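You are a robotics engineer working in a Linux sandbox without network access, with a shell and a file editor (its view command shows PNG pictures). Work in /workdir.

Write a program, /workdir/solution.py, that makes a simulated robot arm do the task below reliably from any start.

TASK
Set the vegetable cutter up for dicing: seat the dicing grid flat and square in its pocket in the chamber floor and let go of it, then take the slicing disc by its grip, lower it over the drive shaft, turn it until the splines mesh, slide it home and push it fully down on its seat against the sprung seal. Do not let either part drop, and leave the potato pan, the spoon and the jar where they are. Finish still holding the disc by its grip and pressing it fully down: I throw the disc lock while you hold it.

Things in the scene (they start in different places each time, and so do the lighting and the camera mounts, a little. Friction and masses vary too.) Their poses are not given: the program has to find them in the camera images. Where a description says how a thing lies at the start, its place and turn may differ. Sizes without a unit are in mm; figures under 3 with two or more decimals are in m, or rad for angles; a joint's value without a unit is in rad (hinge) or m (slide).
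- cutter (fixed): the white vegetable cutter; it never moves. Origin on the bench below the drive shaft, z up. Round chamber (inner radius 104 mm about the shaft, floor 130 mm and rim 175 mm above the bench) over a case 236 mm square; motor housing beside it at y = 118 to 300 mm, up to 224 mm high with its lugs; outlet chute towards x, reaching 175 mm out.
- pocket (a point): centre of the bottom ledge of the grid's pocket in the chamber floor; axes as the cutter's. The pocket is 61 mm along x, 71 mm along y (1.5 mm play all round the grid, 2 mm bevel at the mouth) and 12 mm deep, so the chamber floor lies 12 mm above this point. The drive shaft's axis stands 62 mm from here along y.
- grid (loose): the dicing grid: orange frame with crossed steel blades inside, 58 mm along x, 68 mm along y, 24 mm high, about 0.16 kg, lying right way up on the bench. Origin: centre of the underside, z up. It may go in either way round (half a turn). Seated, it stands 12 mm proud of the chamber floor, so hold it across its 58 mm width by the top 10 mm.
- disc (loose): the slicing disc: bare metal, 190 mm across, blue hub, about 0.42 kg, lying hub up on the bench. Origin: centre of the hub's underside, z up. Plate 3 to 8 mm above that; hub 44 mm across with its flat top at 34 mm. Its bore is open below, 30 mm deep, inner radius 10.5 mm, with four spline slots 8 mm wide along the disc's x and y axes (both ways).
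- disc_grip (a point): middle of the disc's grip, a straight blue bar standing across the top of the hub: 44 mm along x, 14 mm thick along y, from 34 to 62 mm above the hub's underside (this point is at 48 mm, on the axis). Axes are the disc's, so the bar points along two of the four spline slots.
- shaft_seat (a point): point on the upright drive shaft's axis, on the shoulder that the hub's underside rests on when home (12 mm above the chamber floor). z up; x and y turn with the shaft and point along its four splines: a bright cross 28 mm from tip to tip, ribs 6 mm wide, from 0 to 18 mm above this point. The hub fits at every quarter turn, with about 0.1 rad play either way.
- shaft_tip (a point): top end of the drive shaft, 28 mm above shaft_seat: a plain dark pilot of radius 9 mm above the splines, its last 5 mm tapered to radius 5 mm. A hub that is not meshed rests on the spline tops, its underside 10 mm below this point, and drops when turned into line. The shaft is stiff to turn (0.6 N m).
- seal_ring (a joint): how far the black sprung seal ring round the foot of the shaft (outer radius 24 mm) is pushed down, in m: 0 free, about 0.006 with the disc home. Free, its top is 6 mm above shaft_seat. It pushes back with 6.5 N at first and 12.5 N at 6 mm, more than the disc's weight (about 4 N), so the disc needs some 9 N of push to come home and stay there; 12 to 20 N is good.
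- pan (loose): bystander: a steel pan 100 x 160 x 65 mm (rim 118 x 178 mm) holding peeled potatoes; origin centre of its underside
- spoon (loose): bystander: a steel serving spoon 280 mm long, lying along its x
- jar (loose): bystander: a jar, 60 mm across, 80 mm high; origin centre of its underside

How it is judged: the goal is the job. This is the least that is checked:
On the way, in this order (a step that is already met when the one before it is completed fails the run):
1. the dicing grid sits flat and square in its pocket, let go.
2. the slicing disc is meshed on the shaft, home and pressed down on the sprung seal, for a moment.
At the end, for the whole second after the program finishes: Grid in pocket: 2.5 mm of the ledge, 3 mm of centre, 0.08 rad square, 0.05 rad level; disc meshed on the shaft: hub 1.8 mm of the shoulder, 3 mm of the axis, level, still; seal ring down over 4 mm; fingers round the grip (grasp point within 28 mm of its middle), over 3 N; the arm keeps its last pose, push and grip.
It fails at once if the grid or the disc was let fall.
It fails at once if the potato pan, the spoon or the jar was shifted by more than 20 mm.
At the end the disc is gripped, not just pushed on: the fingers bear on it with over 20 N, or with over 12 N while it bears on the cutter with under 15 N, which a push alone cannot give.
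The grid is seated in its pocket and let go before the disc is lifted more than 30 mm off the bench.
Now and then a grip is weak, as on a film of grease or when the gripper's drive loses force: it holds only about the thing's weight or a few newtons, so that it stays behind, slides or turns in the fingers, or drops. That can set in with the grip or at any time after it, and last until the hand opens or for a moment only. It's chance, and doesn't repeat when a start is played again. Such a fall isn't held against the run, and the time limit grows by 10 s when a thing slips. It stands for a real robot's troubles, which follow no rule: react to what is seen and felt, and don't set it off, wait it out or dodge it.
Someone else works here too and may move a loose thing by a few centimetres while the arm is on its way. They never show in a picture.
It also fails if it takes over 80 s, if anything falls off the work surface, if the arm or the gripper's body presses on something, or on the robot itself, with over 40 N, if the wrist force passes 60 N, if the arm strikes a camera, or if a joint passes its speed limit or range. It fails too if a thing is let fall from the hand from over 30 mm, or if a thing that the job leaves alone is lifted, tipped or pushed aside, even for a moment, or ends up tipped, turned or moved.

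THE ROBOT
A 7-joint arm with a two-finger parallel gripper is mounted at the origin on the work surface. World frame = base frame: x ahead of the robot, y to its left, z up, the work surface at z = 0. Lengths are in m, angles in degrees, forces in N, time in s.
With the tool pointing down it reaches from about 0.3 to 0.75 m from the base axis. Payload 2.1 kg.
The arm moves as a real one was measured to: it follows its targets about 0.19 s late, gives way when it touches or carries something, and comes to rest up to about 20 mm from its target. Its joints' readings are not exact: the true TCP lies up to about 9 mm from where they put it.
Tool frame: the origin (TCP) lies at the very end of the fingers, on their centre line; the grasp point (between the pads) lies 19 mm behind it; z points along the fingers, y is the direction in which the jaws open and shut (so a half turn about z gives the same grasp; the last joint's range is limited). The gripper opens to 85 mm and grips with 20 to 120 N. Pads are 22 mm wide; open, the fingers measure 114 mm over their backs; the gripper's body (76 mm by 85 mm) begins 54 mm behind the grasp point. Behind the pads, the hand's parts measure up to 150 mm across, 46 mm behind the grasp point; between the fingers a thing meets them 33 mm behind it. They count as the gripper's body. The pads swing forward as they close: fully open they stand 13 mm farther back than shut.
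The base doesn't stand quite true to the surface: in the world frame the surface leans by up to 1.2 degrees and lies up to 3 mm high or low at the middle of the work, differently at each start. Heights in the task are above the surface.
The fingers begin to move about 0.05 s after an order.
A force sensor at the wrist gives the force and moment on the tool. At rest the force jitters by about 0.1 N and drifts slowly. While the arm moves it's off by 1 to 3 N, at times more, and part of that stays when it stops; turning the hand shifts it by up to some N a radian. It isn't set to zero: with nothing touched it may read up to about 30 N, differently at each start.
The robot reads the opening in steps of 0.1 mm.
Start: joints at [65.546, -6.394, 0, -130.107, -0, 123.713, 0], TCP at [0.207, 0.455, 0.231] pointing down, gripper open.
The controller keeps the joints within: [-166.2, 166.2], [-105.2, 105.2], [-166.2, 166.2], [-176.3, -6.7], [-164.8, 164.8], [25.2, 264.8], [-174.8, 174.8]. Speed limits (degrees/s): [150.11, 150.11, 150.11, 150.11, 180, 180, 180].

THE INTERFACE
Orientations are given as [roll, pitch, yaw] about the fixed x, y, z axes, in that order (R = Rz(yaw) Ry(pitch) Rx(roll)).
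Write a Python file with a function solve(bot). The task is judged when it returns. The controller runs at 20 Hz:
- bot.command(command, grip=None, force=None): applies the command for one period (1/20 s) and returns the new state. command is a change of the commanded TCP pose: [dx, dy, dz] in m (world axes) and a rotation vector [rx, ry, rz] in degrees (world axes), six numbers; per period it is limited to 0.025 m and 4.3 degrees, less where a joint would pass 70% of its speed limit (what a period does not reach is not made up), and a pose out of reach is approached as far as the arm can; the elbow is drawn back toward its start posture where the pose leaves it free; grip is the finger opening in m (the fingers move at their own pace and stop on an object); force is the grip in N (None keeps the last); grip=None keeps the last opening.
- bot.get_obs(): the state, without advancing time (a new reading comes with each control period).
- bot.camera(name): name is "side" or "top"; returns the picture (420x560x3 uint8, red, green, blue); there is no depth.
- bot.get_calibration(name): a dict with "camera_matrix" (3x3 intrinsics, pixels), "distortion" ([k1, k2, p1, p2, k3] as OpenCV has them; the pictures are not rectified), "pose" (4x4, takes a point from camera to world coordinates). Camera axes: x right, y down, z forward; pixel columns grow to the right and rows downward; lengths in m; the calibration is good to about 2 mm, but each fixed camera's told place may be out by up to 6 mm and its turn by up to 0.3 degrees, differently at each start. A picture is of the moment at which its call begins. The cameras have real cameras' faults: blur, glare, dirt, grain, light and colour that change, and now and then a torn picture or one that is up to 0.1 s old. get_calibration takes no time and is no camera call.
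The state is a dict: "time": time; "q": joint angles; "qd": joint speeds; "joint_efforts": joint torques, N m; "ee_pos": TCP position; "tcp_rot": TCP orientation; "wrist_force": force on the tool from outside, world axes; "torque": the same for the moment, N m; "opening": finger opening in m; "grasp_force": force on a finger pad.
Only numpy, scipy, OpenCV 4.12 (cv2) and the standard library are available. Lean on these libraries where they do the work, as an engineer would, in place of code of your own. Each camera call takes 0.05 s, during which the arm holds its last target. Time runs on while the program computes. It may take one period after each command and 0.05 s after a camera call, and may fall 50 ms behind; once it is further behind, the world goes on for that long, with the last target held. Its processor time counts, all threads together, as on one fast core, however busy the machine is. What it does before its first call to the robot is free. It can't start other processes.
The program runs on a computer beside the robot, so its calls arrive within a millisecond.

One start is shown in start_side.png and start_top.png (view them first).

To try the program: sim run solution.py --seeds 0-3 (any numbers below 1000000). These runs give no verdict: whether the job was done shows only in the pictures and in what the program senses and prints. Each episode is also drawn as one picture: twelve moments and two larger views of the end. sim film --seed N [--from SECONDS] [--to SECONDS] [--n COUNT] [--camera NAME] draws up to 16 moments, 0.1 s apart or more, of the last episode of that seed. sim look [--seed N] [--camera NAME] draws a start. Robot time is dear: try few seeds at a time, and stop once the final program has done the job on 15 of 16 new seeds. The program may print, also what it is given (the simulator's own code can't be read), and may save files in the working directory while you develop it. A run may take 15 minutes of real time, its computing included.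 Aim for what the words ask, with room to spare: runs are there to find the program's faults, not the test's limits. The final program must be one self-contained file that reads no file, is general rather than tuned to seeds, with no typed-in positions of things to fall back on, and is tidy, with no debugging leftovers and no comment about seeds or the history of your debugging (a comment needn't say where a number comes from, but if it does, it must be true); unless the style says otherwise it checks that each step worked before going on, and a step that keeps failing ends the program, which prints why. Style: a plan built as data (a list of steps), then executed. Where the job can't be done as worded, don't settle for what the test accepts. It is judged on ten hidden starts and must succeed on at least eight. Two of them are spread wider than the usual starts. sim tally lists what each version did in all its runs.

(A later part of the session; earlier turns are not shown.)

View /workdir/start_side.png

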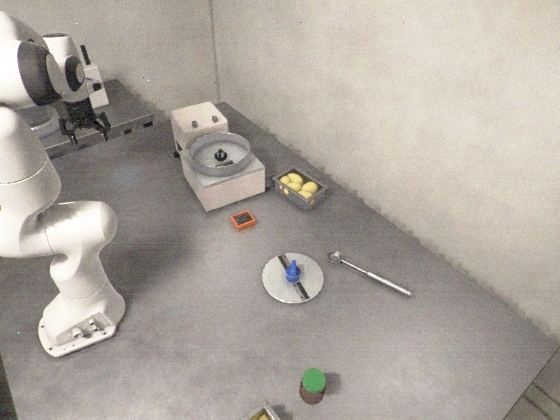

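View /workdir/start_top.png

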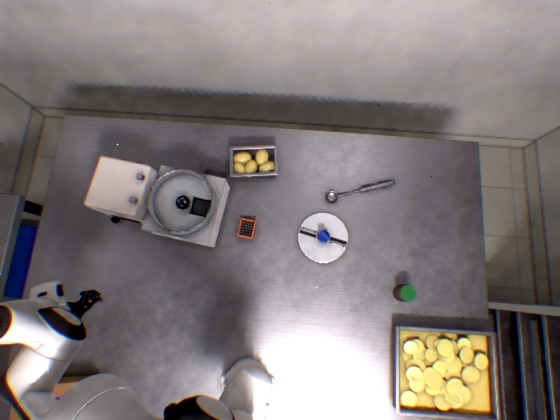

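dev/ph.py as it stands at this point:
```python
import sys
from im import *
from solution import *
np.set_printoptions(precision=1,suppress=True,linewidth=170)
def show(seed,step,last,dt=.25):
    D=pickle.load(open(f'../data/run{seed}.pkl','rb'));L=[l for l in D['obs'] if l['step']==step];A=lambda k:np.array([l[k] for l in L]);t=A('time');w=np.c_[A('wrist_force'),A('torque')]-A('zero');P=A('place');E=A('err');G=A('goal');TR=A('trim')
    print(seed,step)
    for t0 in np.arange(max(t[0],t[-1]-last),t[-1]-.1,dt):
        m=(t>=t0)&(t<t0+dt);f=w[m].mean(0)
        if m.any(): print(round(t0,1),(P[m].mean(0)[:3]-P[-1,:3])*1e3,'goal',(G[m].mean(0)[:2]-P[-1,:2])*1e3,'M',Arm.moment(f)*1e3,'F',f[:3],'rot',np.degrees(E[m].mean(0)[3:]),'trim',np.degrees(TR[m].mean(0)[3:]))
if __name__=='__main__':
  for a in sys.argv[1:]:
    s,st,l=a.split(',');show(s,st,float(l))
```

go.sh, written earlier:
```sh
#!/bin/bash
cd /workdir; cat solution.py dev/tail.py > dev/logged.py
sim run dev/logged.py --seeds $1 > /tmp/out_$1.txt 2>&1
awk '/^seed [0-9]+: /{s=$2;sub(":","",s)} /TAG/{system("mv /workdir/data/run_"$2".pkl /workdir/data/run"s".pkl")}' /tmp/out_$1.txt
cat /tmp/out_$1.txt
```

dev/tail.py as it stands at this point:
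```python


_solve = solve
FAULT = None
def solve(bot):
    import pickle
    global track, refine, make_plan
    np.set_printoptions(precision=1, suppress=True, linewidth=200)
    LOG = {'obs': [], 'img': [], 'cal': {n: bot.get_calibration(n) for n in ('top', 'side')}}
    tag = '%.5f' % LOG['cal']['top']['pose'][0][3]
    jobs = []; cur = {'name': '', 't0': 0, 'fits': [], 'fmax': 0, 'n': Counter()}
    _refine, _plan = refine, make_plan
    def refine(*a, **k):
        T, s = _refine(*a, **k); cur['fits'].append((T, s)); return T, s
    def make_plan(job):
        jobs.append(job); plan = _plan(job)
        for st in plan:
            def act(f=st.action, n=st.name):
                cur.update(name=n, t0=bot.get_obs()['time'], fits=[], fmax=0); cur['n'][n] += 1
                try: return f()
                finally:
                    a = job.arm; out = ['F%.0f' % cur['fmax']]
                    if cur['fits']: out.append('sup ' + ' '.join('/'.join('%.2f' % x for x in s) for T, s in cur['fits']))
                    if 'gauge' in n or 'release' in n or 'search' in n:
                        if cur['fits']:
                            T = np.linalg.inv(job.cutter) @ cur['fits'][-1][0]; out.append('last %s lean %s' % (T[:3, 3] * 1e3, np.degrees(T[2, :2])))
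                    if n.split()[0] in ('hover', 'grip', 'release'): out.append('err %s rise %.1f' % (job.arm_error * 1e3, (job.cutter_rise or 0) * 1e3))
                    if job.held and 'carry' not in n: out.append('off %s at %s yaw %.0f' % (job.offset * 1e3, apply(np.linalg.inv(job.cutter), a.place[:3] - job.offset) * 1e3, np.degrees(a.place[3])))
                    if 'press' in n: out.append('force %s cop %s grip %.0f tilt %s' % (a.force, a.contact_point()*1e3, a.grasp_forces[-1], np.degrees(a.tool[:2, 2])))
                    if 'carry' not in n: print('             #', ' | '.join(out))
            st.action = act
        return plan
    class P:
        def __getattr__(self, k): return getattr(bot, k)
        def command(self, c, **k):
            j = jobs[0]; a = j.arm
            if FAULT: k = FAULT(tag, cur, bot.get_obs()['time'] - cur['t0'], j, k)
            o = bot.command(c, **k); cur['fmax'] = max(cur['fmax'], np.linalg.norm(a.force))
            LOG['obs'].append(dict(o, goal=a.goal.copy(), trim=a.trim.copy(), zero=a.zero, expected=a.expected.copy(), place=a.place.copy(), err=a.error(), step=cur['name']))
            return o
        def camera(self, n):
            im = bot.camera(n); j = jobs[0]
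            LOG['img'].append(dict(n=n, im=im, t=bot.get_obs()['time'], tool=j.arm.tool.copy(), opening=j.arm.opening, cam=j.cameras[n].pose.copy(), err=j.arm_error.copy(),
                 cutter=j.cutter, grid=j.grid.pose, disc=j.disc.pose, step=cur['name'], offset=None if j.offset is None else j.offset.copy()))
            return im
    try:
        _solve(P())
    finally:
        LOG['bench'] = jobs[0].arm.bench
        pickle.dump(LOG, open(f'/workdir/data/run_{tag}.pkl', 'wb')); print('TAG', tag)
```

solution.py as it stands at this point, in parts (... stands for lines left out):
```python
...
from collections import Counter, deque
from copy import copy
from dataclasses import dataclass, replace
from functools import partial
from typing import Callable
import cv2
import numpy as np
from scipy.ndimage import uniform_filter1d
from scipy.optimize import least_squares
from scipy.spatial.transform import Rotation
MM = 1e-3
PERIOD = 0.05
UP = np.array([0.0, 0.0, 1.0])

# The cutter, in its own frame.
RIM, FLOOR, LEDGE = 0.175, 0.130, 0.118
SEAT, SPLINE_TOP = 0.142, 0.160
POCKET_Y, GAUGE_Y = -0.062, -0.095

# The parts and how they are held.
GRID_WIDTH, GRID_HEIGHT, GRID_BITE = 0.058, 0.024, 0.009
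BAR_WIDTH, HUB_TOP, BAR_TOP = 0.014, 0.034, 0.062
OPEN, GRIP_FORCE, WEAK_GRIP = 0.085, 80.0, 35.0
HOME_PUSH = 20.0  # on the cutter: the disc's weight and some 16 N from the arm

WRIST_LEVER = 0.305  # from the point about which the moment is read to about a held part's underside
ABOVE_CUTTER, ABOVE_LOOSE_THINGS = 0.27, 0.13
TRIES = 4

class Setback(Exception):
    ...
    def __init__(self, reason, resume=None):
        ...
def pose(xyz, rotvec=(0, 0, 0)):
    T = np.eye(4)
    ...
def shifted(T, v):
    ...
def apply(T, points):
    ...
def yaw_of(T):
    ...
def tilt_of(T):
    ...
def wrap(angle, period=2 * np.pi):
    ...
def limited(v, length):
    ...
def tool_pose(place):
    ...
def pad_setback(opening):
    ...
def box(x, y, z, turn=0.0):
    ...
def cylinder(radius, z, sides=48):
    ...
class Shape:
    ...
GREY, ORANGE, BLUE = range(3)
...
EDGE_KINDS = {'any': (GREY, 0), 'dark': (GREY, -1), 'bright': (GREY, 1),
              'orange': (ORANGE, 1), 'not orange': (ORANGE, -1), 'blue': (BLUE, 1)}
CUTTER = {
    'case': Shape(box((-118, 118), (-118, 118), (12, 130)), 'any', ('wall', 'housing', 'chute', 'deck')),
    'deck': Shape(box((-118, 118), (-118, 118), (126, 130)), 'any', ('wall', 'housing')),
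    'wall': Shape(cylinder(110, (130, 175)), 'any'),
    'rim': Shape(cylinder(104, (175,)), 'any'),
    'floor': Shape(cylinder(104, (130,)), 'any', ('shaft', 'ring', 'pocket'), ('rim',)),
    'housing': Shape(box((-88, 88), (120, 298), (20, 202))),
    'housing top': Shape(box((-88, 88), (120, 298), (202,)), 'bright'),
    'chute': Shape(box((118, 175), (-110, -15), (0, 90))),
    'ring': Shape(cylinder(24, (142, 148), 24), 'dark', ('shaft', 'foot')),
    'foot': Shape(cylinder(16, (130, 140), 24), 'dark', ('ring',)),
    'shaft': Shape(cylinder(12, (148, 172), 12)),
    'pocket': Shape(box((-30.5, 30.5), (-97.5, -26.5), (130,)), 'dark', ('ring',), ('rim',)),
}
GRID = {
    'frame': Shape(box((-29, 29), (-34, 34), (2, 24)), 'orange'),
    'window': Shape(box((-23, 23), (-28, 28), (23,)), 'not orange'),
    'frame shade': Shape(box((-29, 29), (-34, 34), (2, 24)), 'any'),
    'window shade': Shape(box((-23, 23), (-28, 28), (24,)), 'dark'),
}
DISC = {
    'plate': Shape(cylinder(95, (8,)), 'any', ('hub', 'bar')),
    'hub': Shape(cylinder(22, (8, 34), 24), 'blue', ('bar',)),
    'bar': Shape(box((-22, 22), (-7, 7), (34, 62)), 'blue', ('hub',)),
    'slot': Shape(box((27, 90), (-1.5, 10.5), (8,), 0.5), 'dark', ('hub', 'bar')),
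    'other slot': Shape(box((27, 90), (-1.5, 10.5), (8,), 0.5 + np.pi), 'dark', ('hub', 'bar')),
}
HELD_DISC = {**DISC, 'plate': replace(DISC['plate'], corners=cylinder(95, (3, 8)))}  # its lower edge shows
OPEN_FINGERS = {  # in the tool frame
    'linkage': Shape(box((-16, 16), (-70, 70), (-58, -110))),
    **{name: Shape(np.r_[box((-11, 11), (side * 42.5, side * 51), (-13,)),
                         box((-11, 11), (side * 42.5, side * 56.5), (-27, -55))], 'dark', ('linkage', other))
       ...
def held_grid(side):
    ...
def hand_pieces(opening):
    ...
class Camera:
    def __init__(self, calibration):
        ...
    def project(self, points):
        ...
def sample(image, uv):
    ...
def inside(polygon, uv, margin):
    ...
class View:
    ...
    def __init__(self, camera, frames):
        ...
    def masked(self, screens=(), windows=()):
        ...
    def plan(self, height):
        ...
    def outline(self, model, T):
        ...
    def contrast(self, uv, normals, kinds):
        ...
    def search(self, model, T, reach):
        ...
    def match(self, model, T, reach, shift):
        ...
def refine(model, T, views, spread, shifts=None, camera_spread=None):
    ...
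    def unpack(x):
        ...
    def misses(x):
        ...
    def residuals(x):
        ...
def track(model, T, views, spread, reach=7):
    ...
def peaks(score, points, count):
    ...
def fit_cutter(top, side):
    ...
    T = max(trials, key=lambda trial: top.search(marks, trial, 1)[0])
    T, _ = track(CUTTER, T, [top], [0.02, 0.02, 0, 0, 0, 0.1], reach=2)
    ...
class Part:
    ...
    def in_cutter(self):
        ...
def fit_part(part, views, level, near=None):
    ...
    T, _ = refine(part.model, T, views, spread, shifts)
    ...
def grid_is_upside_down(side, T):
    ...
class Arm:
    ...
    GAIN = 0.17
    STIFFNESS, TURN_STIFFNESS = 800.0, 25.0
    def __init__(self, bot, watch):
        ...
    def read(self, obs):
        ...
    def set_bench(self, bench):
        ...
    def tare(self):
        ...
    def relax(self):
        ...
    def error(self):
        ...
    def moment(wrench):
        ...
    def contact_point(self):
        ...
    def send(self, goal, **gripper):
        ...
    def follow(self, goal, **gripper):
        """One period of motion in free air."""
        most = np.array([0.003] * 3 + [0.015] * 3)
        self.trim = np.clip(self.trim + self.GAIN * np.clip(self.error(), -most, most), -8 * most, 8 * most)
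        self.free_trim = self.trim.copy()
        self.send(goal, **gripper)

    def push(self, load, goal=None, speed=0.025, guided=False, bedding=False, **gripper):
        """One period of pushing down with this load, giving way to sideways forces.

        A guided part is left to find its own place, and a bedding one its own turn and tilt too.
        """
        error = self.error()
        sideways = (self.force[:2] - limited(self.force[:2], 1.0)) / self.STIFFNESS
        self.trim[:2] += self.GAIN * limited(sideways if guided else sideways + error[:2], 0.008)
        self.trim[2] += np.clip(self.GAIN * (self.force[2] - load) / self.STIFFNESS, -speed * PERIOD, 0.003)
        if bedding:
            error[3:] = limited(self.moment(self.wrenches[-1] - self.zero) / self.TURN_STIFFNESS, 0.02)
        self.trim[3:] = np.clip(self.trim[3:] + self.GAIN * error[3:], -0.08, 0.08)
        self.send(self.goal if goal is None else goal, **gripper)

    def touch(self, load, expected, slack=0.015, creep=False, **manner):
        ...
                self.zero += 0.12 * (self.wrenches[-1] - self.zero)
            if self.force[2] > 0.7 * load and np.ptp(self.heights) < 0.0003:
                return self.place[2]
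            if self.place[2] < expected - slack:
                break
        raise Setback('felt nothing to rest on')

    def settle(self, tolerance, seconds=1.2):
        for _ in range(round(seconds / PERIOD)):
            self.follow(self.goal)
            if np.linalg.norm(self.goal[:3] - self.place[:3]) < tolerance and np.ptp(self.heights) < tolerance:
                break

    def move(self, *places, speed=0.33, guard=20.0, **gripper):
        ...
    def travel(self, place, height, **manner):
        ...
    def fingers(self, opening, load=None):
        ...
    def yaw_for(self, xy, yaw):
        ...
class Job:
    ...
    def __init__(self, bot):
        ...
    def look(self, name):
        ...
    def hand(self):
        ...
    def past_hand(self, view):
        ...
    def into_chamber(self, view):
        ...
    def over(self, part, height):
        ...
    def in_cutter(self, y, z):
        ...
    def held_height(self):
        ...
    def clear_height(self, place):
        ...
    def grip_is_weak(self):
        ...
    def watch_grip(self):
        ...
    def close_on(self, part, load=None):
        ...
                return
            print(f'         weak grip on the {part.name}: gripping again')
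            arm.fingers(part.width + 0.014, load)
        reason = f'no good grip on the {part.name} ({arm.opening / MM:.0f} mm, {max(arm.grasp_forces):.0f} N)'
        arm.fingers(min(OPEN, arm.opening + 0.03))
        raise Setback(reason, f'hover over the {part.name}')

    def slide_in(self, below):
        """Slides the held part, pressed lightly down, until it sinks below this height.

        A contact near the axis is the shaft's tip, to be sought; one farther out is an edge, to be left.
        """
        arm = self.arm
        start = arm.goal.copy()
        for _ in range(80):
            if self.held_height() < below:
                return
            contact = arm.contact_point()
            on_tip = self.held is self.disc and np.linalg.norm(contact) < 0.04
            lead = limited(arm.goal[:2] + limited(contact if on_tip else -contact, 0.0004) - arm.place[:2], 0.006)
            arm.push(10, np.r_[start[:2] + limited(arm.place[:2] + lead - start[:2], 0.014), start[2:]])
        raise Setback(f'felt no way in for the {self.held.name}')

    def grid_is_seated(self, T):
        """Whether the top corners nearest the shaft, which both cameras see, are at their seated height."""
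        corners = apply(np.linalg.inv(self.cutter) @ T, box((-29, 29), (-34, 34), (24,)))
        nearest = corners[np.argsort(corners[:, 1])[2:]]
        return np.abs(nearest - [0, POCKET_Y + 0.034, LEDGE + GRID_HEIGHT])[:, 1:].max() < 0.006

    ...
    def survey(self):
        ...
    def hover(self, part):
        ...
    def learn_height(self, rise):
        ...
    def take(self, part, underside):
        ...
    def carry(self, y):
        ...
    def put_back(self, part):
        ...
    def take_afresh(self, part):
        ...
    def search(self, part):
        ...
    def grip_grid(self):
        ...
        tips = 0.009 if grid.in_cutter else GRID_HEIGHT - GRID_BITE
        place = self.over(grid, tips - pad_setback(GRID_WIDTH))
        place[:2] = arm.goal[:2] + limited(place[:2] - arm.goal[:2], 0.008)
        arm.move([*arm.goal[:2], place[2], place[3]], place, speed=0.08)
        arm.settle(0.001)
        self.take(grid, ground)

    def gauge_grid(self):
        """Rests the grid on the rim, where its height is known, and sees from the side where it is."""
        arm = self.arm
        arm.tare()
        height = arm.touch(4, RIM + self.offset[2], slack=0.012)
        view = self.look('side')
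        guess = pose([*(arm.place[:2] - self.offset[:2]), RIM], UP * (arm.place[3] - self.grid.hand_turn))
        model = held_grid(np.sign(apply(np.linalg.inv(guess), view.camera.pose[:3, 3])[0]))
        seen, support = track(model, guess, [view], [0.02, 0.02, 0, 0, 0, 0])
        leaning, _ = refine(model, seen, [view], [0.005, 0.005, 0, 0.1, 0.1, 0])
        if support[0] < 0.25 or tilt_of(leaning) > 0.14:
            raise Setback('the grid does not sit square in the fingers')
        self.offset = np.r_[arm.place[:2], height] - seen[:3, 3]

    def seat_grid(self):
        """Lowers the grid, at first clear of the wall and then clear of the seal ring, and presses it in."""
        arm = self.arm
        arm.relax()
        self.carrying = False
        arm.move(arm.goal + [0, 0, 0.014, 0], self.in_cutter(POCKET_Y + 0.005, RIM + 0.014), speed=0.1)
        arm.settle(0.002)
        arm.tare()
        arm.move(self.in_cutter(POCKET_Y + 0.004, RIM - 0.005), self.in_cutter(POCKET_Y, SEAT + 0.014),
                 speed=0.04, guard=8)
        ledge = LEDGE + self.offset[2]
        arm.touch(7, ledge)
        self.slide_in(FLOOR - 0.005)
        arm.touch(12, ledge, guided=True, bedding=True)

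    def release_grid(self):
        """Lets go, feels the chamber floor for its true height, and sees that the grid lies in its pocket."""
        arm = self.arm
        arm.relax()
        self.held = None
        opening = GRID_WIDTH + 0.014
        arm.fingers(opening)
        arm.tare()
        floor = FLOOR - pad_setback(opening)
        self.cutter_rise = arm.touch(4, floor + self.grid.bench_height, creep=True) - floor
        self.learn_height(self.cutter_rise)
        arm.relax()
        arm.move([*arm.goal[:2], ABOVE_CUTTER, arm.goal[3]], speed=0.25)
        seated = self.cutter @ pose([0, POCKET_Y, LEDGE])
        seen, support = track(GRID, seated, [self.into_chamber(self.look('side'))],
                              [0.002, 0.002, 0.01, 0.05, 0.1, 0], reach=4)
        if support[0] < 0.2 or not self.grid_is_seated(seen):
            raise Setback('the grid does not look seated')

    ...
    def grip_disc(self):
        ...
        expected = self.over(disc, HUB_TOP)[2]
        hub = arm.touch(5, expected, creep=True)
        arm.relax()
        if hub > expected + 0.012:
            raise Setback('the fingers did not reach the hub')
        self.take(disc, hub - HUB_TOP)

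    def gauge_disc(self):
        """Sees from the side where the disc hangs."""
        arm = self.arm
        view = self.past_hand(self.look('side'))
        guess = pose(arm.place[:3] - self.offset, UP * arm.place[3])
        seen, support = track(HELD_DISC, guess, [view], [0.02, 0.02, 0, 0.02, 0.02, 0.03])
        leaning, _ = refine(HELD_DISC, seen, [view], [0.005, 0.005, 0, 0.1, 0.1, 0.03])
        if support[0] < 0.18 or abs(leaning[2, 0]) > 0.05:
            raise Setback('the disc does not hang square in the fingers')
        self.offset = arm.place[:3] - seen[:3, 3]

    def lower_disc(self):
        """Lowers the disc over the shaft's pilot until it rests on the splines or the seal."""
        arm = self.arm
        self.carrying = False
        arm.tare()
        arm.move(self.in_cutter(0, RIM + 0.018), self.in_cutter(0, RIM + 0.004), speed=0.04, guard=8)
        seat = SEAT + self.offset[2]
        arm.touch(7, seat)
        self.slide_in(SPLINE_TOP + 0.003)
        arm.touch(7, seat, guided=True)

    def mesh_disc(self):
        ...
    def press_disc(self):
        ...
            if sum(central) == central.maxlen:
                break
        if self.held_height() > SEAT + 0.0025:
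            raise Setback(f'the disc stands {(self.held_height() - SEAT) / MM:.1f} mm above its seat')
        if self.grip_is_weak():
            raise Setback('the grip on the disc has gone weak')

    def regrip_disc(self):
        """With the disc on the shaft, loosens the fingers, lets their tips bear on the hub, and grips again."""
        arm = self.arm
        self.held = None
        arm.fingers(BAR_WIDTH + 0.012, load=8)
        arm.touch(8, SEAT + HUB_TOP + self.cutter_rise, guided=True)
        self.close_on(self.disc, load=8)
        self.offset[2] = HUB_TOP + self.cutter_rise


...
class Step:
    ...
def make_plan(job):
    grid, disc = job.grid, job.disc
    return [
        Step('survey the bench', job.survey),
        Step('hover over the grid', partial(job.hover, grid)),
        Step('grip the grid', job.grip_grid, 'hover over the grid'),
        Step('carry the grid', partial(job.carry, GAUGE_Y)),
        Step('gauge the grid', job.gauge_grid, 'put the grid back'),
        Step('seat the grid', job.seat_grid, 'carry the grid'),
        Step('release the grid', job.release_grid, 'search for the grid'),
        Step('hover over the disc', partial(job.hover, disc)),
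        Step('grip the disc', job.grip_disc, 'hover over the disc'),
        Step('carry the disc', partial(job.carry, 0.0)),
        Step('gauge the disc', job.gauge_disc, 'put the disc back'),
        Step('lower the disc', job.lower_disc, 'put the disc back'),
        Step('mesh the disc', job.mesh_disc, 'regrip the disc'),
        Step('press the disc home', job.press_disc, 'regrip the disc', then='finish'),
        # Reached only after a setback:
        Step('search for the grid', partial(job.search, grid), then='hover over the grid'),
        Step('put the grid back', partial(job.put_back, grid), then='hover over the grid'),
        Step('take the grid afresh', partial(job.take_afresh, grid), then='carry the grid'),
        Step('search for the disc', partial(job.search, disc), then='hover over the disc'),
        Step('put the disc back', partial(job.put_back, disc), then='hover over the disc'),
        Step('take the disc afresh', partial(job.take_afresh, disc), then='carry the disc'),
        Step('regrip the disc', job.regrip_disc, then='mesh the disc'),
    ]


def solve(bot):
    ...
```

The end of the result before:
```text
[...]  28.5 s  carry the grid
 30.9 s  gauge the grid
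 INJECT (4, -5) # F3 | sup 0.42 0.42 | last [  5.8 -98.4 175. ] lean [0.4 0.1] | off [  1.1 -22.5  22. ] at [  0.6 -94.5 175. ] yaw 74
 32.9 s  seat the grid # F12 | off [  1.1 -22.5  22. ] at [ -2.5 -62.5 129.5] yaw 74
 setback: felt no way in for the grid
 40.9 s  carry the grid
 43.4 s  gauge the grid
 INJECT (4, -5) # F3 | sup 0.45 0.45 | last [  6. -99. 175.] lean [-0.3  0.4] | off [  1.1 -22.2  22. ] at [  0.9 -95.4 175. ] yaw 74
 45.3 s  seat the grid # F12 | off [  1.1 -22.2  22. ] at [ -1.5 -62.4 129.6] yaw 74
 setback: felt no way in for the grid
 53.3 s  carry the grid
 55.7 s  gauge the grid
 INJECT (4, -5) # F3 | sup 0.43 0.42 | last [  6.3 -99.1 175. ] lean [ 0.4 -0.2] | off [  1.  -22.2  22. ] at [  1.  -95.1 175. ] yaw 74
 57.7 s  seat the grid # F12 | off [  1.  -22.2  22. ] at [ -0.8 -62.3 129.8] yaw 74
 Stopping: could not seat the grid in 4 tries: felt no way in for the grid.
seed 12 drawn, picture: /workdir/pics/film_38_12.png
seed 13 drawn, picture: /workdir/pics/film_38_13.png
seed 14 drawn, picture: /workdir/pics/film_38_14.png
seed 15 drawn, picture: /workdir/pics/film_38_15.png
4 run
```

```bash
cd /workdir/dev; python3 - 2>/dev/null <<'E'
from ph import *
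show(15,'seat the grid',5,.3)
show(13,'lower the disc',3,.3);show(13,'mesh the disc',9,.4)
show(12,'mesh the disc',3.5,.4);show(12,'press the disc home',5,.2)
L=pickle.load(open('../data/run13.pkl','rb'))['obs']
for l in L[::2]:
    if 55.3<l['time']<57.5 or l['time']>60.8: print(round(l['time'],2),round(l['opening']*1e3,1),round(l['grasp_force'],1),round(l['place'][2]*1e3,1),end=' | ')
E
```

```text
15 seat the grid
61.6 [ 0.7  0.7 16. ] goal [ 0.3 -0.1] M [15.  14.4 -2.2] F [ 0.1 -0.2 -0.1] rot [-0.1  0.  -0.1] trim [ 0.7 -1.1  0.6]
61.9 [1.4 0.8 8.7] goal [ 0.3 -0.1] M [-37.6   2.3  -2.3] F [-0.   0.2  0. ] rot [-0.1 -0.  -0.1] trim [ 0.7 -1.1  0.5]
62.2 [0.8 0.6 1.8] goal [ 0.3 -0.1] M [ 60.9 -62.8   1.1] F [-0.6  0.1  2. ] rot [-0.1  0.  -0.1] trim [ 0.6 -1.1  0.4]
62.5 [1.5 0.7 0.1] goal [ 0.1 -0.4] M [ 149.4 -144.5   -2.4] F [-1.4  0.   5.5] rot [-0.1  0.3 -0.1] trim [ 0.5 -0.9  0.3]
62.8 [ 1.5  0.8 -0.1] goal [-1.5 -2. ] M [ 161.6 -162.4    1.4] F [-1.9  0.3  9.1] rot [-0.1  0.3 -0.1] trim [ 0.3 -0.6  0.2]
63.1 [ 1.5  0.7 -0.1] goal [-2.8 -3.4] M [141.7 -83.6  19.9] F [-0.7  1.5 10. ] rot [-0.2  0.3 -0.1] trim [ 0.2 -0.2  0.1]
63.4 [ 1.4  0.6 -0.2] goal [-2.3 -4.1] M [100.8  89.3  32. ] F [1.3 2.8 9.3] rot [-0.2  0.4 -0.1] trim [0.  0.2 0.1]
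63.7 [ 1.3  0.6 -0.2] goal [-0.4 -5.2] M [ 49.6 104.8  41.7] F [1.3 3.9 9.7] rot [-0.2  0.4 -0. ] trim [-0.2  0.6  0. ]
64.0 [ 1.3  0.5 -0.2] goal [ 1.7 -5.5] M [35.8 65.9 53.6] F [0.9 4.6 9.9] rot [-0.2  0.4 -0. ] trim [-0.4  1.1 -0. ]
64.3 [ 1.3  0.4 -0.2] goal [ 3.5 -5.1] M [22.1 90.1 56.9] F [ 0.7  5.  10.1] rot [-0.2  0.4 -0. ] trim [-0.6  1.5 -0. ]
64.6 [ 1.3  0.4 -0.2] goal [ 4.9 -4.4] M [35.9 87.3 60.4] F [0.6 5.1 9.7] rot [-0.2  0.4 -0. ] trim [-0.8  2.  -0.1]
64.9 [ 1.4  0.4 -0.1] goal [ 5. -4.] M [  28.8 -187.4   60.1] F [-1.1  4.6 10. ] rot [-0.1  0.2 -0. ] trim [-0.9  2.3 -0.1]
65.2 [1.6 0.3 0.1] goal [ 2.8 -4.5] M [  79.6 -298.9   33.2] F [-2.   4.3 10.5] rot [-0.1 -0.2  0. ] trim [-1.   2.3 -0.1]
65.5 [1.6 0.3 0.1] goal [ 0.5 -5. ] M [  66.1 -321.8   33.2] F [-2.1  4.4 10.5] rot [-0.1 -0.3  0. ] trim [-1.1  2.  -0.1]
65.8 [1.6 0.3 0.1] goal [-1.5 -4.9] M [  72.2 -314.3   36.4] F [-2.   4.4 10.6] rot [-0.1 -0.3  0. ] trim [-1.1  1.7 -0.1]
66.1 [1.5 0.3 0.1] goal [-2.7 -4. ] M [  24.9 -266.    43.1] F [0.2 5.  9.8] rot [-0.1 -0.3  0. ] trim [-1.2  1.4 -0. ]
66.4 [0.8 0.1 0. ] goal [-4.  -3.4] M [  30.9 -230.3   51. ] F [1.8 4.6 8.9] rot [-0.  -0.3  0. ] trim [-1.3  1.1 -0. ]
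13 lower the disc
47.6 [ 1.3  4.9 17.9] goal [8.3 4.1] M [-19.1 -10.5   4.8] F [-0.   0.  -0.3] rot [-0.  -0.1  0.1] trim [ 1.3 -0.8  0.8]
47.9 [ 6.1  4.8 12.9] goal [8.3 4.1] M [-0.1 28.9 -2.1] F [-0.2 -0.1  0.8] rot [-0.  -0.  -0.1] trim [ 1.3 -0.9  0.7]
48.2 [ 9.8  4.1 10.3] goal [8.3 4.1] M [-90.7  84.2  10.3] F [-0.7 -0.   3.7] rot [-0.1  0.2 -0. ] trim [ 1.2 -0.8  0.6]
48.5 [10.   4.1 10.2] goal [7.9 3.6] M [-82.7  79.5   3.3] F [-0.8 -0.2  5.5] rot [-0.1  0.2 -0. ] trim [ 1.1 -0.6  0.5]
48.8 [10.   4.1 10.1] goal [6.2 2. ] M [-80.6 140.6   8.3] F [-0.8 -0.   7.2] rot [-0.   0.2 -0. ] trim [ 1.1 -0.4  0.5]
49.1 [10.  4. 10.] goal [4.7 1.2] M [-45.1 179.    6.8] F [-1.2 -0.  10.1] rot [-0.1  0.2  0.1] trim [ 1.  -0.2  0.5]
49.4 [9.9 3.9 9.9] goal [4.4 1.5] M [-59.9 185.8 -11.6] F [-0.4  0.5 10.7] rot [-0.1  0.2  0. ] trim [ 0.9 -0.   0.6]
49.7 [ 9.4  3.8 10. ] goal [3.9 1.5] M [-46.4 121.7 -15.3] F [1.6 1.3 9.7] rot [-0.2  0.5 -0. ] trim [0.7 0.3 0.6]
50.0 [7.7 2.9 9.7] goal [2.3 1.1] M [-82.3 110.9 -10. ] F [1.6 1.1 6.8] rot [-0.2  0.6 -0. ] trim [0.4 1.  0.6]
50.3 [0.6 0.1 1.1] goal [1.  0.5] M [   5.5 -104.8  -36.3] F [2.6 1.4 4.9] rot [ 0.1 -0.3  0. ] trim [0.4 1.1 0.6]
13 mesh the disc
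50.7 [ 3.4 -0.8  3. ] goal [ 4.4 -0.3] M [-101.4   10.1  -55.7] F [1.  0.9 7.9] rot [ 0.1 -0.3 -0.3] trim [0.6 0.7 0.4]
51.1 [ 3.8 -0.6  3. ] goal [ 4.4 -0.3] M [-136.2   12.   -61.1] F [0.2 0.9 8.9] rot [ 0.1 -0.1  0. ] trim [0.7 0.4 0.1]
51.5 [3.5 0.1 3. ] goal [ 4.4 -0.3] M [-155.3   13.1  -51.3] F [0.4 0.5 9.1] rot [-0.1  0.   0.1] trim [0.7 0.4 0.3]
51.9 [3.1 0.7 3. ] goal [ 4.4 -0.3] M [-144.2  -25.3  -27. ] F [-0.1  0.   9.3] rot [-0.3 -0.   0.1] trim [0.4 0.4 0.4]
52.3 [2.6 1.2 2.9] goal [ 4.4 -0.3] M [-162.2  -43.9    0.8] F [-0.4 -0.5  8.9] rot [-0.4 -0.1  0.1] trim [-0.1  0.3  0.5]
52.7 [2.  1.6 2.4] goal [ 4.4 -0.3] M [-158.3  -28.9   48.3] F [1.1 0.1 7.3] rot [-0.1 -0.1  0. ] trim [-0.5  0.2  0.6]
53.1 [2.1 2.3 1.7] goal [ 4.4 -0.3] M [-8.4 10.5 47.2] F [0.4 0.1 9.4] rot [-0.2  0.1  0.1] trim [-0.6  0.2  0.7]
53.5 [1.6 3.5 2.5] goal [ 4.4 -0.3] M [-138.2  -38.6  153. ] F [-1.4 -0.3 10.7] rot [-0.1  0.2  0. ] trim [-0.8  0.4  0.8]
53.9 [1.5 3.7 3.1] goal [ 4.4 -0.3] M [-248.2  -40.3  229.5] F [-1.6 -0.2 10.1] rot [-0.   0.2 -0.1] trim [-0.9  0.7  0.6]
54.3 [1.1 3.7 3.2] goal [ 4.4 -0.3] M [-291.2 -120.6  314.5] F [-0.9  0.   9.4] rot [-0.1  0.2 -0. ] trim [-1.   0.9  0.6]
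54.7 [0.4 3.2 3.2] goal [ 4.4 -0.3] M [-251.7 -227.8  387.6] F [-0.8 -0.2  9.3] rot [0. 0. 0.] trim [-1.   1.1  0.6]
55.1 [0.1 2.8 3.2] goal [ 4.4 -0.3] M [-144.3 -196.   446.2] F [-0.5 -0.6  9. ] rot [ 0. -0.  0.] trim [-1.   1.   0.6]
56.3 [-0.9  2.3  1.3] goal [ 4.4 -0.3] M [-121.1 -178.3  540.1] F [0.1 1.3 8.9] rot [ 0.1 -0.2 -0.5] trim [-0.6 -0.1  0.7]
56.7 [-0.6  2.4  1.4] goal [ 4.4 -0.3] M [ -54.8 -228.7  500.4] F [-0.6  0.9  9.3] rot [ 0.3 -0.1 -1. ] trim [-0.3 -0.3 -0.6]
57.1 [0.  2.3 1.4] goal [ 4.4 -0.3] M [-119.  -144.8  419. ] F [-0.3  1.   8.9] rot [0.1 0.  0.1] trim [-0.  -0.3 -1.1]
57.5 [0.3 2.2 1.4] goal [ 4.4 -0.3] M [ -58.4 -147.6  337.8] F [-0.1  0.8  9. ] rot [-0.   0.1  0.1] trim [-0.1 -0.2 -0.9]
57.9 [0.6 2.1 1.5] goal [ 4.4 -0.3] M [ -79.7 -171.5  266.8] F [0.5 1.1 8. ] rot [-0.   0.2 -0. ] trim [-0.1  0.  -0.9]
58.3 [0.7 1.6 1.2] goal [ 4.4 -0.3] M [-143.  -85.  167.] F [0.5 0.7 8.3] rot [0.  0.2 0. ] trim [-0.1  0.3 -0.9]
58.7 [0.5 0.5 0.7] goal [ 4.4 -0.3] M [-23.7 -46.7 147.2] F [0.  0.3 8.4] rot [0.  0.2 0. ] trim [-0.   0.6 -0.9]
12 mesh the disc
44.5 [ 0.8 -4.2  1.4] goal [-1.8 -8.1] M [-14.1 100.7 -42.7] F [-1.2  1.9  7.3] rot [-0.2  0.1 -0.3] trim [ 0.5 -0.9  0.3]
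44.9 [ 1.1 -3.5  1.5] goal [-1.8 -8.1] M [-74.  108.7 -93.4] F [-1.1  1.5  8.6] rot [-0.2  0.2  0.1] trim [ 0.3 -0.6  0.1]
45.3 [ 1.1 -3.2  1.6] goal [-1.8 -8.1] M [ -67.6   39.  -141.2] F [-0.8  1.3  9. ] rot [-0.2  0.2  0.2] trim [ 0.  -0.2  0.3]
45.7 [ 0.9 -2.4  1.6] goal [-1.8 -8.1] M [ -37.6   62.1 -206. ] F [-0.4  0.9  9.2] rot [-0.2  0.2  0.1] trim [-0.3  0.1  0.5]
46.1 [ 0.8 -1.7  1.7] goal [-1.8 -8.1] M [ -44.7   90.6 -244.5] F [-0.6  0.5  8.9] rot [-0.2  0.2  0. ] trim [-0.6  0.4  0.5]
46.5 [ 0.6 -1.1  1.7] goal [-1.8 -8.1] M [-111.7    0.6 -292.3] F [-0.5  0.8  7.4] rot [-0.2  0.3  0. ] trim [-0.9  0.8  0.6]
46.9 [ 0.5 -0.6  1.4] goal [-1.8 -8.1] M [ -31.   -53.8 -347.7] F [-0.1  0.8  7.9] rot [-0.1  0.3  0. ] trim [-1.1  1.1  0.6]
47.3 [ 0.2 -0.2  0.6] goal [-1.8 -8.1] M [   7.2  -55.3 -381.3] F [1.1 1.2 7.1] rot [-0.1  0.2 -0. ] trim [-1.2  1.4  0.6]
12 press the disc home
47.6 [-0.5 -2.3 10.7] goal [ -0.6 -10.9] M [ -76.1  -84.8 -370.7] F [2.2 2.1 4.1] rot [ 0.  -0.5 -0.3] trim [-1.1  1.4  0.3]
47.8 [-0.5 -1.8  5.3] goal [ -0.6 -10.9] M [-176.8 -151.4 -335.4] F [0.1 1.4 7.9] rot [ 0.  -0.8 -1.3] trim [-1.4  1.2 -0.4]
48.0 [-0.5 -1.8  5.3] goal [ -0.6 -10.9] M [-194.1 -117.  -318.4] F [1.8 1.5 8. ] rot [ 0.1 -0.8 -0.7] trim [-1.7  1.  -0.9]
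48.2 [-0.3 -1.5  4.3] goal [ -0.6 -10.9] M [-235.4  -95.4 -316.8] F [1.1 1.3 9.8] rot [ 0.3 -0.8 -0.2] trim [-2.   0.8 -1.4]
48.4 [-0.2 -1.1  2.4] goal [ -0.6 -10.9] M [-318.8  -90.4 -312.3] F [ 0.2  1.1 12. ] rot [ 0.8 -0.7  0.3] trim [-2.4  0.7 -1.9]
48.6 [-0.  -0.8  1.4] goal [ -0.6 -10.9] M [-440.2 -110.8 -293.4] F [-0.7  1.2 14. ] rot [ 1.2 -0.6  0.8] trim [-2.9  0.5 -2.4]
48.8 [ 0.  -0.3  0.5] goal [ -0.6 -10.9] M [-380.7 -239.9 -239.1] F [-2.   0.8 16.3] rot [ 1.8 -0.4  1.2] trim [-3.6  0.3 -2.8]
49.0 [ 0.1 -0.1  0.1] goal [ -0.6 -10.9] M [ -45.  -137.8 -259.6] F [-2.9 -0.1 18.4] rot [ 2.4 -0.3  1.6] trim [-3.9 -0.  -3.1]
49.2 [ 0.1 -0.  -0. ] goal [ -0.6 -10.9] M [  17.2  -58.8 -242.9] F [-3.9 -0.4 21.2] rot [ 2.7 -0.1  2. ] trim [-4.  -0.2 -3.5]
49.4 [ 0.2  0.  -0. ] goal [ -0.6 -10.9] M [  11.2    2.  -227.2] F [-3.3 -0.2 21. ] rot [ 2.8 -0.   2.3] trim [-3.9 -0.2 -3.9]
49.6 [ 0.1  0.  -0. ] goal [ -0.6 -10.9] M [  60.    65.  -190.9] F [-2.3 -0.  20.4] rot [2.8 0.2 2.6] trim [-3.9 -0.2 -4.3]
55.31 12.5 84.3 201.3 | 55.41 12.5 84.2 201.3 | 55.51 23.8 0.0 200.8 | 55.61 26.0 2.0 198.8 | 55.71 26.0 1.6 198.8 | 55.81 26.0 1.6 198.8 | 55.91 23.2 0.9 198.8 | 56.01 17.2 0.4 199.2 | 56.11 12.6 77.4 199.2 | 56.21 12.6 77.6 199.4 | 56.31 12.6 77.6 199.4 | 56.41 12.6 77.8 199.4 | 56.51 12.6 77.8 199.4 | 56.61 12.6 77.9 199.4 | 56.71 12.6 77.8 199.4 | 56.81 12.6 77.7 199.5 | 56.91 12.6 77.8 199.5 | 57.01 12.6 77.8 199.5 | 57.11 12.6 77.7 199.5 | 57.21 12.6 77.7 199.5 | 57.31 12.6 77.7 199.5 | 57.41 12.6 77.7 199.5 | 60.81 13.5 41.1 181.0 | 60.91 13.5 41.1 181.0 | 61.01 13.5 41.1 181.0 | 61.11 13.5 41.1 181.0 | 61.21 13.5 41.1 181.0 | 61.31 13.5 41.2 181.0 |
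```

```bash
cd /workdir; python3 - <<'E'
s=open('solution.py').read()
def rep(a,b,n=1):
    global s
    assert s.count(a)==n,a
    s=s.replace(a,b)
def between(a,b,new):
    global s
    i=s.index(a);j=s.index(b,i);s=s[:i]+new+s[j:]
rep("0.085, 80.0, 35.0","0.085, 80.0, 60.0")
rep("POCKET_Y, GAUGE_Y = -0.062, -0.095\n","POCKET_Y, GAUGE_Y = -0.062, -0.095\nWALL_GAP = 0.0035  # about how far the grid can go from its pocket towards the wall\n")
rep("speed=0.025, guided=False, bedding=False, **gripper):","speed=0.025, firm=1.0, guided=False, bedding=False, **gripper):")
rep("giving way to sideways forces.","giving way to sideways forces above `firm`.")
rep("limited(self.force[:2], 1.0)","limited(self.force[:2], firm)")
rep("""    def settle(self, tol""","""    def slide(self, shift, load, until):
        \"\"\"Slides sideways by shift under a load; stops early if blocked or below the height `until`.\"\"\"
        start = self.place[:2].copy()
        # Start from where the tool is, without the sideways force so far and with a lead for the friction.
        self.trim[:2] += self.goal[:2] - start + self.force[:2] / self.STIFFNESS + limited(shift, 0.003)
        for goal in (self.goal, self.expected, *self.recent_goals):
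            goal[:2] = start
        for i in range(1, 60):
            left = start + shift - self.place[:2]
            if self.place[2] < until or left @ limited(shift, 0.001) < 3e-7 or self.force[:2] @ left < -8 * np.linalg.norm(left):
                break
            self.push(load, [*(start + limited(shift, 0.0005 * i)), *self.goal[2:]], firm=9.0)

    def settle(self, tol""")
rep("""            left = start + shift - self.place[:2]
            if self.place[2] < until or left @ limited(shift, 0.001) < 3e-7 or self.force[:2] @ left < -8 * np.linalg.norm(left):
""","""            arrived = (start + shift - self.place[:2]) @ direction < 0.0003
            if arrived or self.force[:2] @ direction < -8 or self.place[2] < until:
""")
rep("        start = self.place[:2].copy()\n","        start, direction = self.place[:2].copy(), shift / np.linalg.norm(shift)\n")
rep("+ limited(shift, 0.003)","+ 0.003 * direction")
between("    def slide_in(","    def grid_is_seated","")
rep("""        self.slide_in(FLOOR - 0.005)
        arm.touch(12, ledge, guided=True, bedding=True)
""","""        self.feel_for_pocket()
        arm.touch(12, ledge, guided=True, bedding=True)

    def feel_for_pocket(self):
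        \"\"\"If the grid rests on the floor: takes its y from the wall, then slides it off the edge it rests on.\"\"\"
        arm = self.arm
        across, inward = self.cutter[:2, :2].T
        sunk = FLOOR - 0.004 + self.offset[2]
        for shift in (-0.012 * inward, WALL_GAP * inward):
            if arm.place[2] > sunk:
                arm.slide(shift, 7, sunk)
        if arm.place[2] > sunk:
            arm.touch(10, sunk)
            away = -np.sign(arm.contact_point() @ across) * across
            for shift in (0.008 * away, -0.016 * away):
                if arm.place[2] > sunk:
                    arm.slide(shift, 7, sunk)
        if arm.place[2] > sunk:
            raise Setback('felt no way into the pocket')
""")
rep("""        self.cutter_rise = arm.touch(4, floor + self.grid.bench_height, creep=True) - floor
""","""        self.cutter_rise = arm.touch(4, floor + self.grid.bench_height, creep=True) - floor
""")
rep("        floor = FLOOR - pad_setback(opening)\n","        floor = FLOOR - pad_setback(opening) + 0.001  # the hand is never quite level, so one finger touches early\n")
between("        seat = SEAT + self.offset[2]\n","    def regrip_disc",'''        seat, entered = SEAT + self.offset[2], SPLINE_TOP + 0.005 + self.offset[2]
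        for _ in range(4):
            if arm.touch(9, seat, guided=arm.place[2] < entered) < entered:
                return
            # A contact near the axis is the shaft's tip, to be sought; one far out is the rim, to be left.
            contact = arm.contact_point()
            distance = np.linalg.norm(contact)
            arm.slide(contact / distance * (0.005 if distance < 0.05 else -0.005), 7, entered)
        raise Setback('felt no way onto the shaft')

    def mesh_disc(self):
        """Turns the disc on the spline tops until it drops; where it dips, turns slowly and jiggles it."""
        arm = self.arm
        top = self.held_height()
        if top < SPLINE_TOP - 0.008:
            return
        centre, start, dipping = arm.goal[:2].copy(), arm.place[3], False
        sense = 1 if np.arctan2(arm.place[1], arm.place[0]) > start else -1  # unwinds the last joint
        for i in range(170):
            top = max(top, self.held_height())
            depth = top - self.held_height()
            if depth > 0.004:
                arm.goal = np.r_[centre, arm.goal[2], arm.place[3]]
                return
            if abs(arm.place[3] - start) > 2.0:
                break
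            yaw = arm.goal[3]
            if depth > 0.0007 and not dipping:
                yaw = arm.place[3] + sense * 0.02  # drops the goal's lead over the lagging arm
            dipping = depth > 0.0007
            if dipping:
                jiggle = 0.004 * np.array([np.cos(0.6 * i), np.sin(0.6 * i)])
                arm.push(13, [*(centre + jiggle), arm.goal[2], yaw + sense * 0.007], guided=True)
            else:
                arm.push(9, [*centre, arm.goal[2], yaw + sense * 0.02], guided=True)
        raise Setback('the splines did not mesh')

    def press_disc(self):
        """Presses the disc home and lets it bed down until the push passes through the middle of its seat."""
        arm = self.arm
        seat = SEAT + self.offset[2]
        # Turning shifts the wrist sensor's zero, so zero it with the meshed hub just clear of the seal.
        arm.touch(6, seat, guided=True)
        arm.relax()
        arm.move([*arm.goal[:2], seat + 0.0105, arm.goal[3]], speed=0.05)
        arm.settle(0.0015)
        for _ in range(4):
            arm.follow(arm.goal)
        arm.tare()
        arm.touch(HOME_PUSH, seat, guided=True, bedding=True)
        central = deque(maxlen=12)
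        for _ in range(60):
            arm.push(HOME_PUSH, guided=True, bedding=True)
            central.append(np.linalg.norm(arm.contact_point()) < 0.011 and abs(arm.force[2] - HOME_PUSH) < 2)
            if sum(central) == central.maxlen:
                break
        if self.held_height() > SEAT + 0.003:
            raise Setback(f'the disc stands {(self.held_height() - SEAT) / MM:.1f} mm above its seat')
        if self.grip_is_weak():
            raise Setback('the grip on the disc has gone weak')

''')
open('solution.py','w').write(s)
s=open('dev/tail.py').read()
rep("""        _solve(P())
""","""        _solve(P())
        cur['name'] = 'end'; p = P(); j = jobs[0]
        for n in ('side', 'top'):
            for _ in range(3): p.camera(n)
        for _ in range(14): p.command([0] * 6)
        Z = np.array([l['place'][:3] for l in LOG['obs'][-14:]]); o = LOG['obs'][-1]
        print('END drift', np.ptp(Z, axis=0) * 1e3, 'F', o['wrist_force'] - o['zero'][:3], 'grip %.0f' % o['grasp_force'])
        if AFTER and j.held is j.disc:
            a = j.arm; j.held = None; a.read(bot.get_obs()); a.relax(); a.fingers(0.05); a.move(a.goal + [0, 0, 0.06, 0], speed=0.15); a.settle(0.003)
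            cur['name'] = 'free'
            for n in ('side', 'top'):
                for _ in range(3): p.camera(n)
""")
rep("FAULT = None","FAULT = None\nAFTER = False")
open('dev/tail.py','w').write(s)
E
cd dev; cat > fault2.py <<'E'
AFTER = True
def _wrap(name, i):
    f = getattr(Job, name)
    def w(self):
        f(self)
        tag = '%.5f' % self.bot.get_calibration('top')['pose'][0][3]
        e = {'0.35965': ((6, 3), (7, 0)), '0.32956': ((-6, -2), (0, -7)), '0.31307': ((4, -5), (-6, 6)), '0.31302': ((0, -1), (0, 0))}[tag][i]
        self.offset[:2] += np.array(e) * 1e-3; print('INJECT', e)
    setattr(Job, name, w)
_wrap('gauge_grid', 0); _wrap('gauge_disc', 1)
E
cd ..; dev/go.sh 12-15 dev/fault2.py | grep -v -e 'carry' -e 'hover' -e survey -e 'grip the'
```

```text
seed 12: stopped at 80.00 s: out of time (80.0 s, 1.52 s of it while the program computed)
 peaks : {'wrist_N': 11.42, 'joint_speed': 0.38}
 16.2 s  gauge the grid
 INJECT (0, -1) # F3 | sup 0.44 0.45 | last [ -2.  -91.7 175. ] lean [0.2 1.8] | off [ -3.4 -20.5  21. ] at [ -2.8 -91.9 175. ] yaw 78
 18.3 s  seat the grid # F11 | off [ -3.4 -20.5  21. ] at [  4.2 -62.2 129.2] yaw 79
 setback: felt no way into the pocket
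 32.8 s  gauge the grid
 INJECT (0, -1) # F5 | sup 0.42 0.42 | last [  1.  -94.4 175. ] lean [0.9 1.6] | off [ -3.5 -20.8  21.2] at [  0.1 -94.4 175. ] yaw 79
 34.9 s  seat the grid # F12 | off [ -3.5 -20.8  21.2] at [  4.3 -61.9 129.2] yaw 78
 setback: felt no way into the pocket
 50.1 s  gauge the grid
 INJECT (0, -1) # F4 | sup 0.43 0.43 | last [  0.7 -94.3 175. ] lean [0.2 2. ] | off [ -3.1 -20.7  21.2] at [ -0.4 -94.8 175. ] yaw 79
 52.2 s  seat the grid # F12 | off [ -3.1 -20.7  21.2] at [  3.9 -62.  129.1] yaw 78
 setback: felt no way into the pocket
 67.5 s  gauge the grid
 INJECT (0, -1) # F6 | sup 0.43 0.44 | last [  1.3 -94.1 175. ] lean [0.3 2. ] | off [ -3.7 -20.9  21.2] at [  0.4 -94.4 175. ] yaw 79
 69.7 s  seat the grid # F11 | off [ -3.7 -20.9  21.2] at [  0.3 -63.7 128.6] yaw 79
seed 13: ran (69.23 s, 1.52 s of it while the program computed)
 peaks : {'wrist_N': 16.49, 'joint_speed': 0.43}; upsets: ['grid was moved 32 mm at 4.8 s']
 the grid lies 32 mm from where it was # F3 | sup 0.58 0.45 0.45 0.24 0.62 0.45 0.45 0.19 | err [-7.4 -8.6  0. ] rise 0.0
 20.4 s  gauge the grid
 INJECT (6, 3) # F6 | sup 0.43 0.44 | last [-10.1 -90.2 175. ] lean [-0.2 -3.5] | off [  4.3 -16.3  16.6] at [-14.8 -91.2 175. ] yaw 81
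 22.6 s  seat the grid # F9 | off [  4.3 -16.3  16.6] at [ -6.4 -68.5 118.1] yaw 81
 36.1 s  release the grid # F10 | sup 0.43 | last [ -0.2 -62.  118. ] lean [-0.5  0.5] | err [ -9.5 -10.4   4.4] rise 4.4
 52.2 s  gauge the disc
 INJECT (7, 0) # F0 | sup 0.62 0.63 | last [-11.5   2.2 198. ] lean [-1.7 -0.2] | off [ 12.6 -13.9  39.1] at [-18.    1.5 198. ] yaw -9
 52.3 s  lower the disc # F8 | off [ 12.6 -13.9  39.1] at [ -7.7  -2.2 160.7] yaw -9
 56.4 s  mesh the disc # F10 | off [ 12.6 -13.9  39.1] at [ -9.2  -0.  156.4] yaw 40
 59.0 s  press the disc home # F20 | off [ 12.6 -13.9  39.1] at [ -9.7   1.8 142.2] yaw 41 | force [-1.2 -0.9 19.8] cop [-7.1 -2.2] grip 81 tilt [ 1.1 -0.3]
 The grid is seated and the disc is held home: throw the lock.
 END drift [0. 0. 0.] F [-1.2 -0.8 19.8] grip 81
seed 14: ran (60.47 s, 1.47 s of it while the program computed)
 peaks : {'wrist_N': 15.8, 'joint_speed': 0.34}
 setback: the grip on the grid has gone weak
 12.3 s  take the grid afresh # F1 | off [ -3.3 -17.3  21.6] at [-128.5 -276.9   -0. ] yaw 102
 17.4 s  gauge the grid
 INJECT (-6, -2) # F5 | sup 0.48 0.47 | last [ -3.4 -88.5 175. ] lean [1.2 0.4] | off [ -6.4 -24.7  21.6] at [  2.8 -87.9 175. ] yaw 100
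 19.7 s  seat the grid # F11 | off [ -6.4 -24.7  21.6] at [ 10.6 -59.5 118.1] yaw 100
 29.1 s  release the grid # F12 | sup 0.43 | last [  0.5 -62.3 121.8] lean [0.  0.9] | err [ -4.7 -19.4   6.1] rise 6.1
 46.0 s  gauge the disc
 INJECT (0, -7) # F0 | sup 0.66 0.67 | last [ -2.9   3.4 196.3] lean [-0.8  0.6] | off [ -2.6 -26.9  41.5] at [ -1.7  10.3 196.3] yaw 10
 46.2 s  lower the disc # F17 | off [ -2.6 -26.9  41.5] at [  2.5   8.  159. ] yaw 10
 49.9 s  mesh the disc # F8 | off [ -2.6 -26.9  41.5] at [  1.4   8.8 153. ] yaw 24
 50.7 s  press the disc home # F20 | off [ -2.6 -26.9  41.5] at [  1.3   9.7 140.9] yaw 24 | force [-1.7 -0.7 19.5] cop [-9.2  0.2] grip 81 tilt [ 1.2 -1. ]
 The grid is seated and the disc is held home: throw the lock.
 END drift [0. 0. 0.] F [-1.8 -0.6 19.6] grip 81
seed 15: ran (77.22 s, 1.42 s of it while the program computed)
 peaks : {'wrist_N': 13.0, 'joint_speed': 0.32}
 17.2 s  gauge the grid
 INJECT (4, -5) # F3 | sup 0.44 0.43 | last [ -3.2 -94.4 175. ] lean [-0.4  0.6] | off [  0.7 -22.4  21.7] at [ -8.4 -90.5 175. ] yaw 74
 19.5 s  seat the grid # F7 | off [  0.7 -22.4  21.7] at [ -6.1 -62.3 172.2] yaw 74
 setback: met something on the way
 24.4 s  gauge the grid
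 INJECT (4, -5) # F5 | sup 0.46 0.46 | last [  6.7 -98.3 175. ] lean [0.6 0.5] | off [  1.2 -22.4  21.9] at [  1.3 -94.8 175. ] yaw 74
 26.4 s  seat the grid # F12 | off [  1.2 -22.4  21.9] at [ -1.6 -58.7 128.8] yaw 74
 setback: felt no way into the pocket
 42.1 s  gauge the grid
 INJECT (4, -5) # F3 | sup 0.44 0.45 | last [  6.5 -98.6 175. ] lean [0.2 0.4] | off [  1.1 -22.6  21.9] at [  1.2 -95.2 175. ] yaw 74
 44.0 s  seat the grid # F12 | off [  1.1 -22.6  21.9] at [ -1.3 -58.4 128.9] yaw 75
 setback: felt no way into the pocket
 60.3 s  gauge the grid
 INJECT (4, -5) # F4 | sup 0.44 0.43 | last [  6.4 -98.  175. ] lean [0.5 0.5] | off [  1.  -22.6  21.9] at [  0.9 -94.5 175. ] yaw 74
 62.2 s  seat the grid # F12 | off [  1.  -22.6  21.9] at [ -1.5 -58.5 128.8] yaw 74
 Stopping: could not seat the grid in 4 tries: felt no way into the pocket.
 END drift [0. 0. 0.] F [-9.7  0.2  9.2] grip 86
seed 12 drawn, picture: /workdir/pics/film_42_12.png
seed 13 drawn, picture: /workdir/pics/film_42_13.png
seed 14 drawn, picture: /workdir/pics/film_42_14.png
seed 15 drawn, picture: /workdir/pics/film_42_15.png
4 run
```

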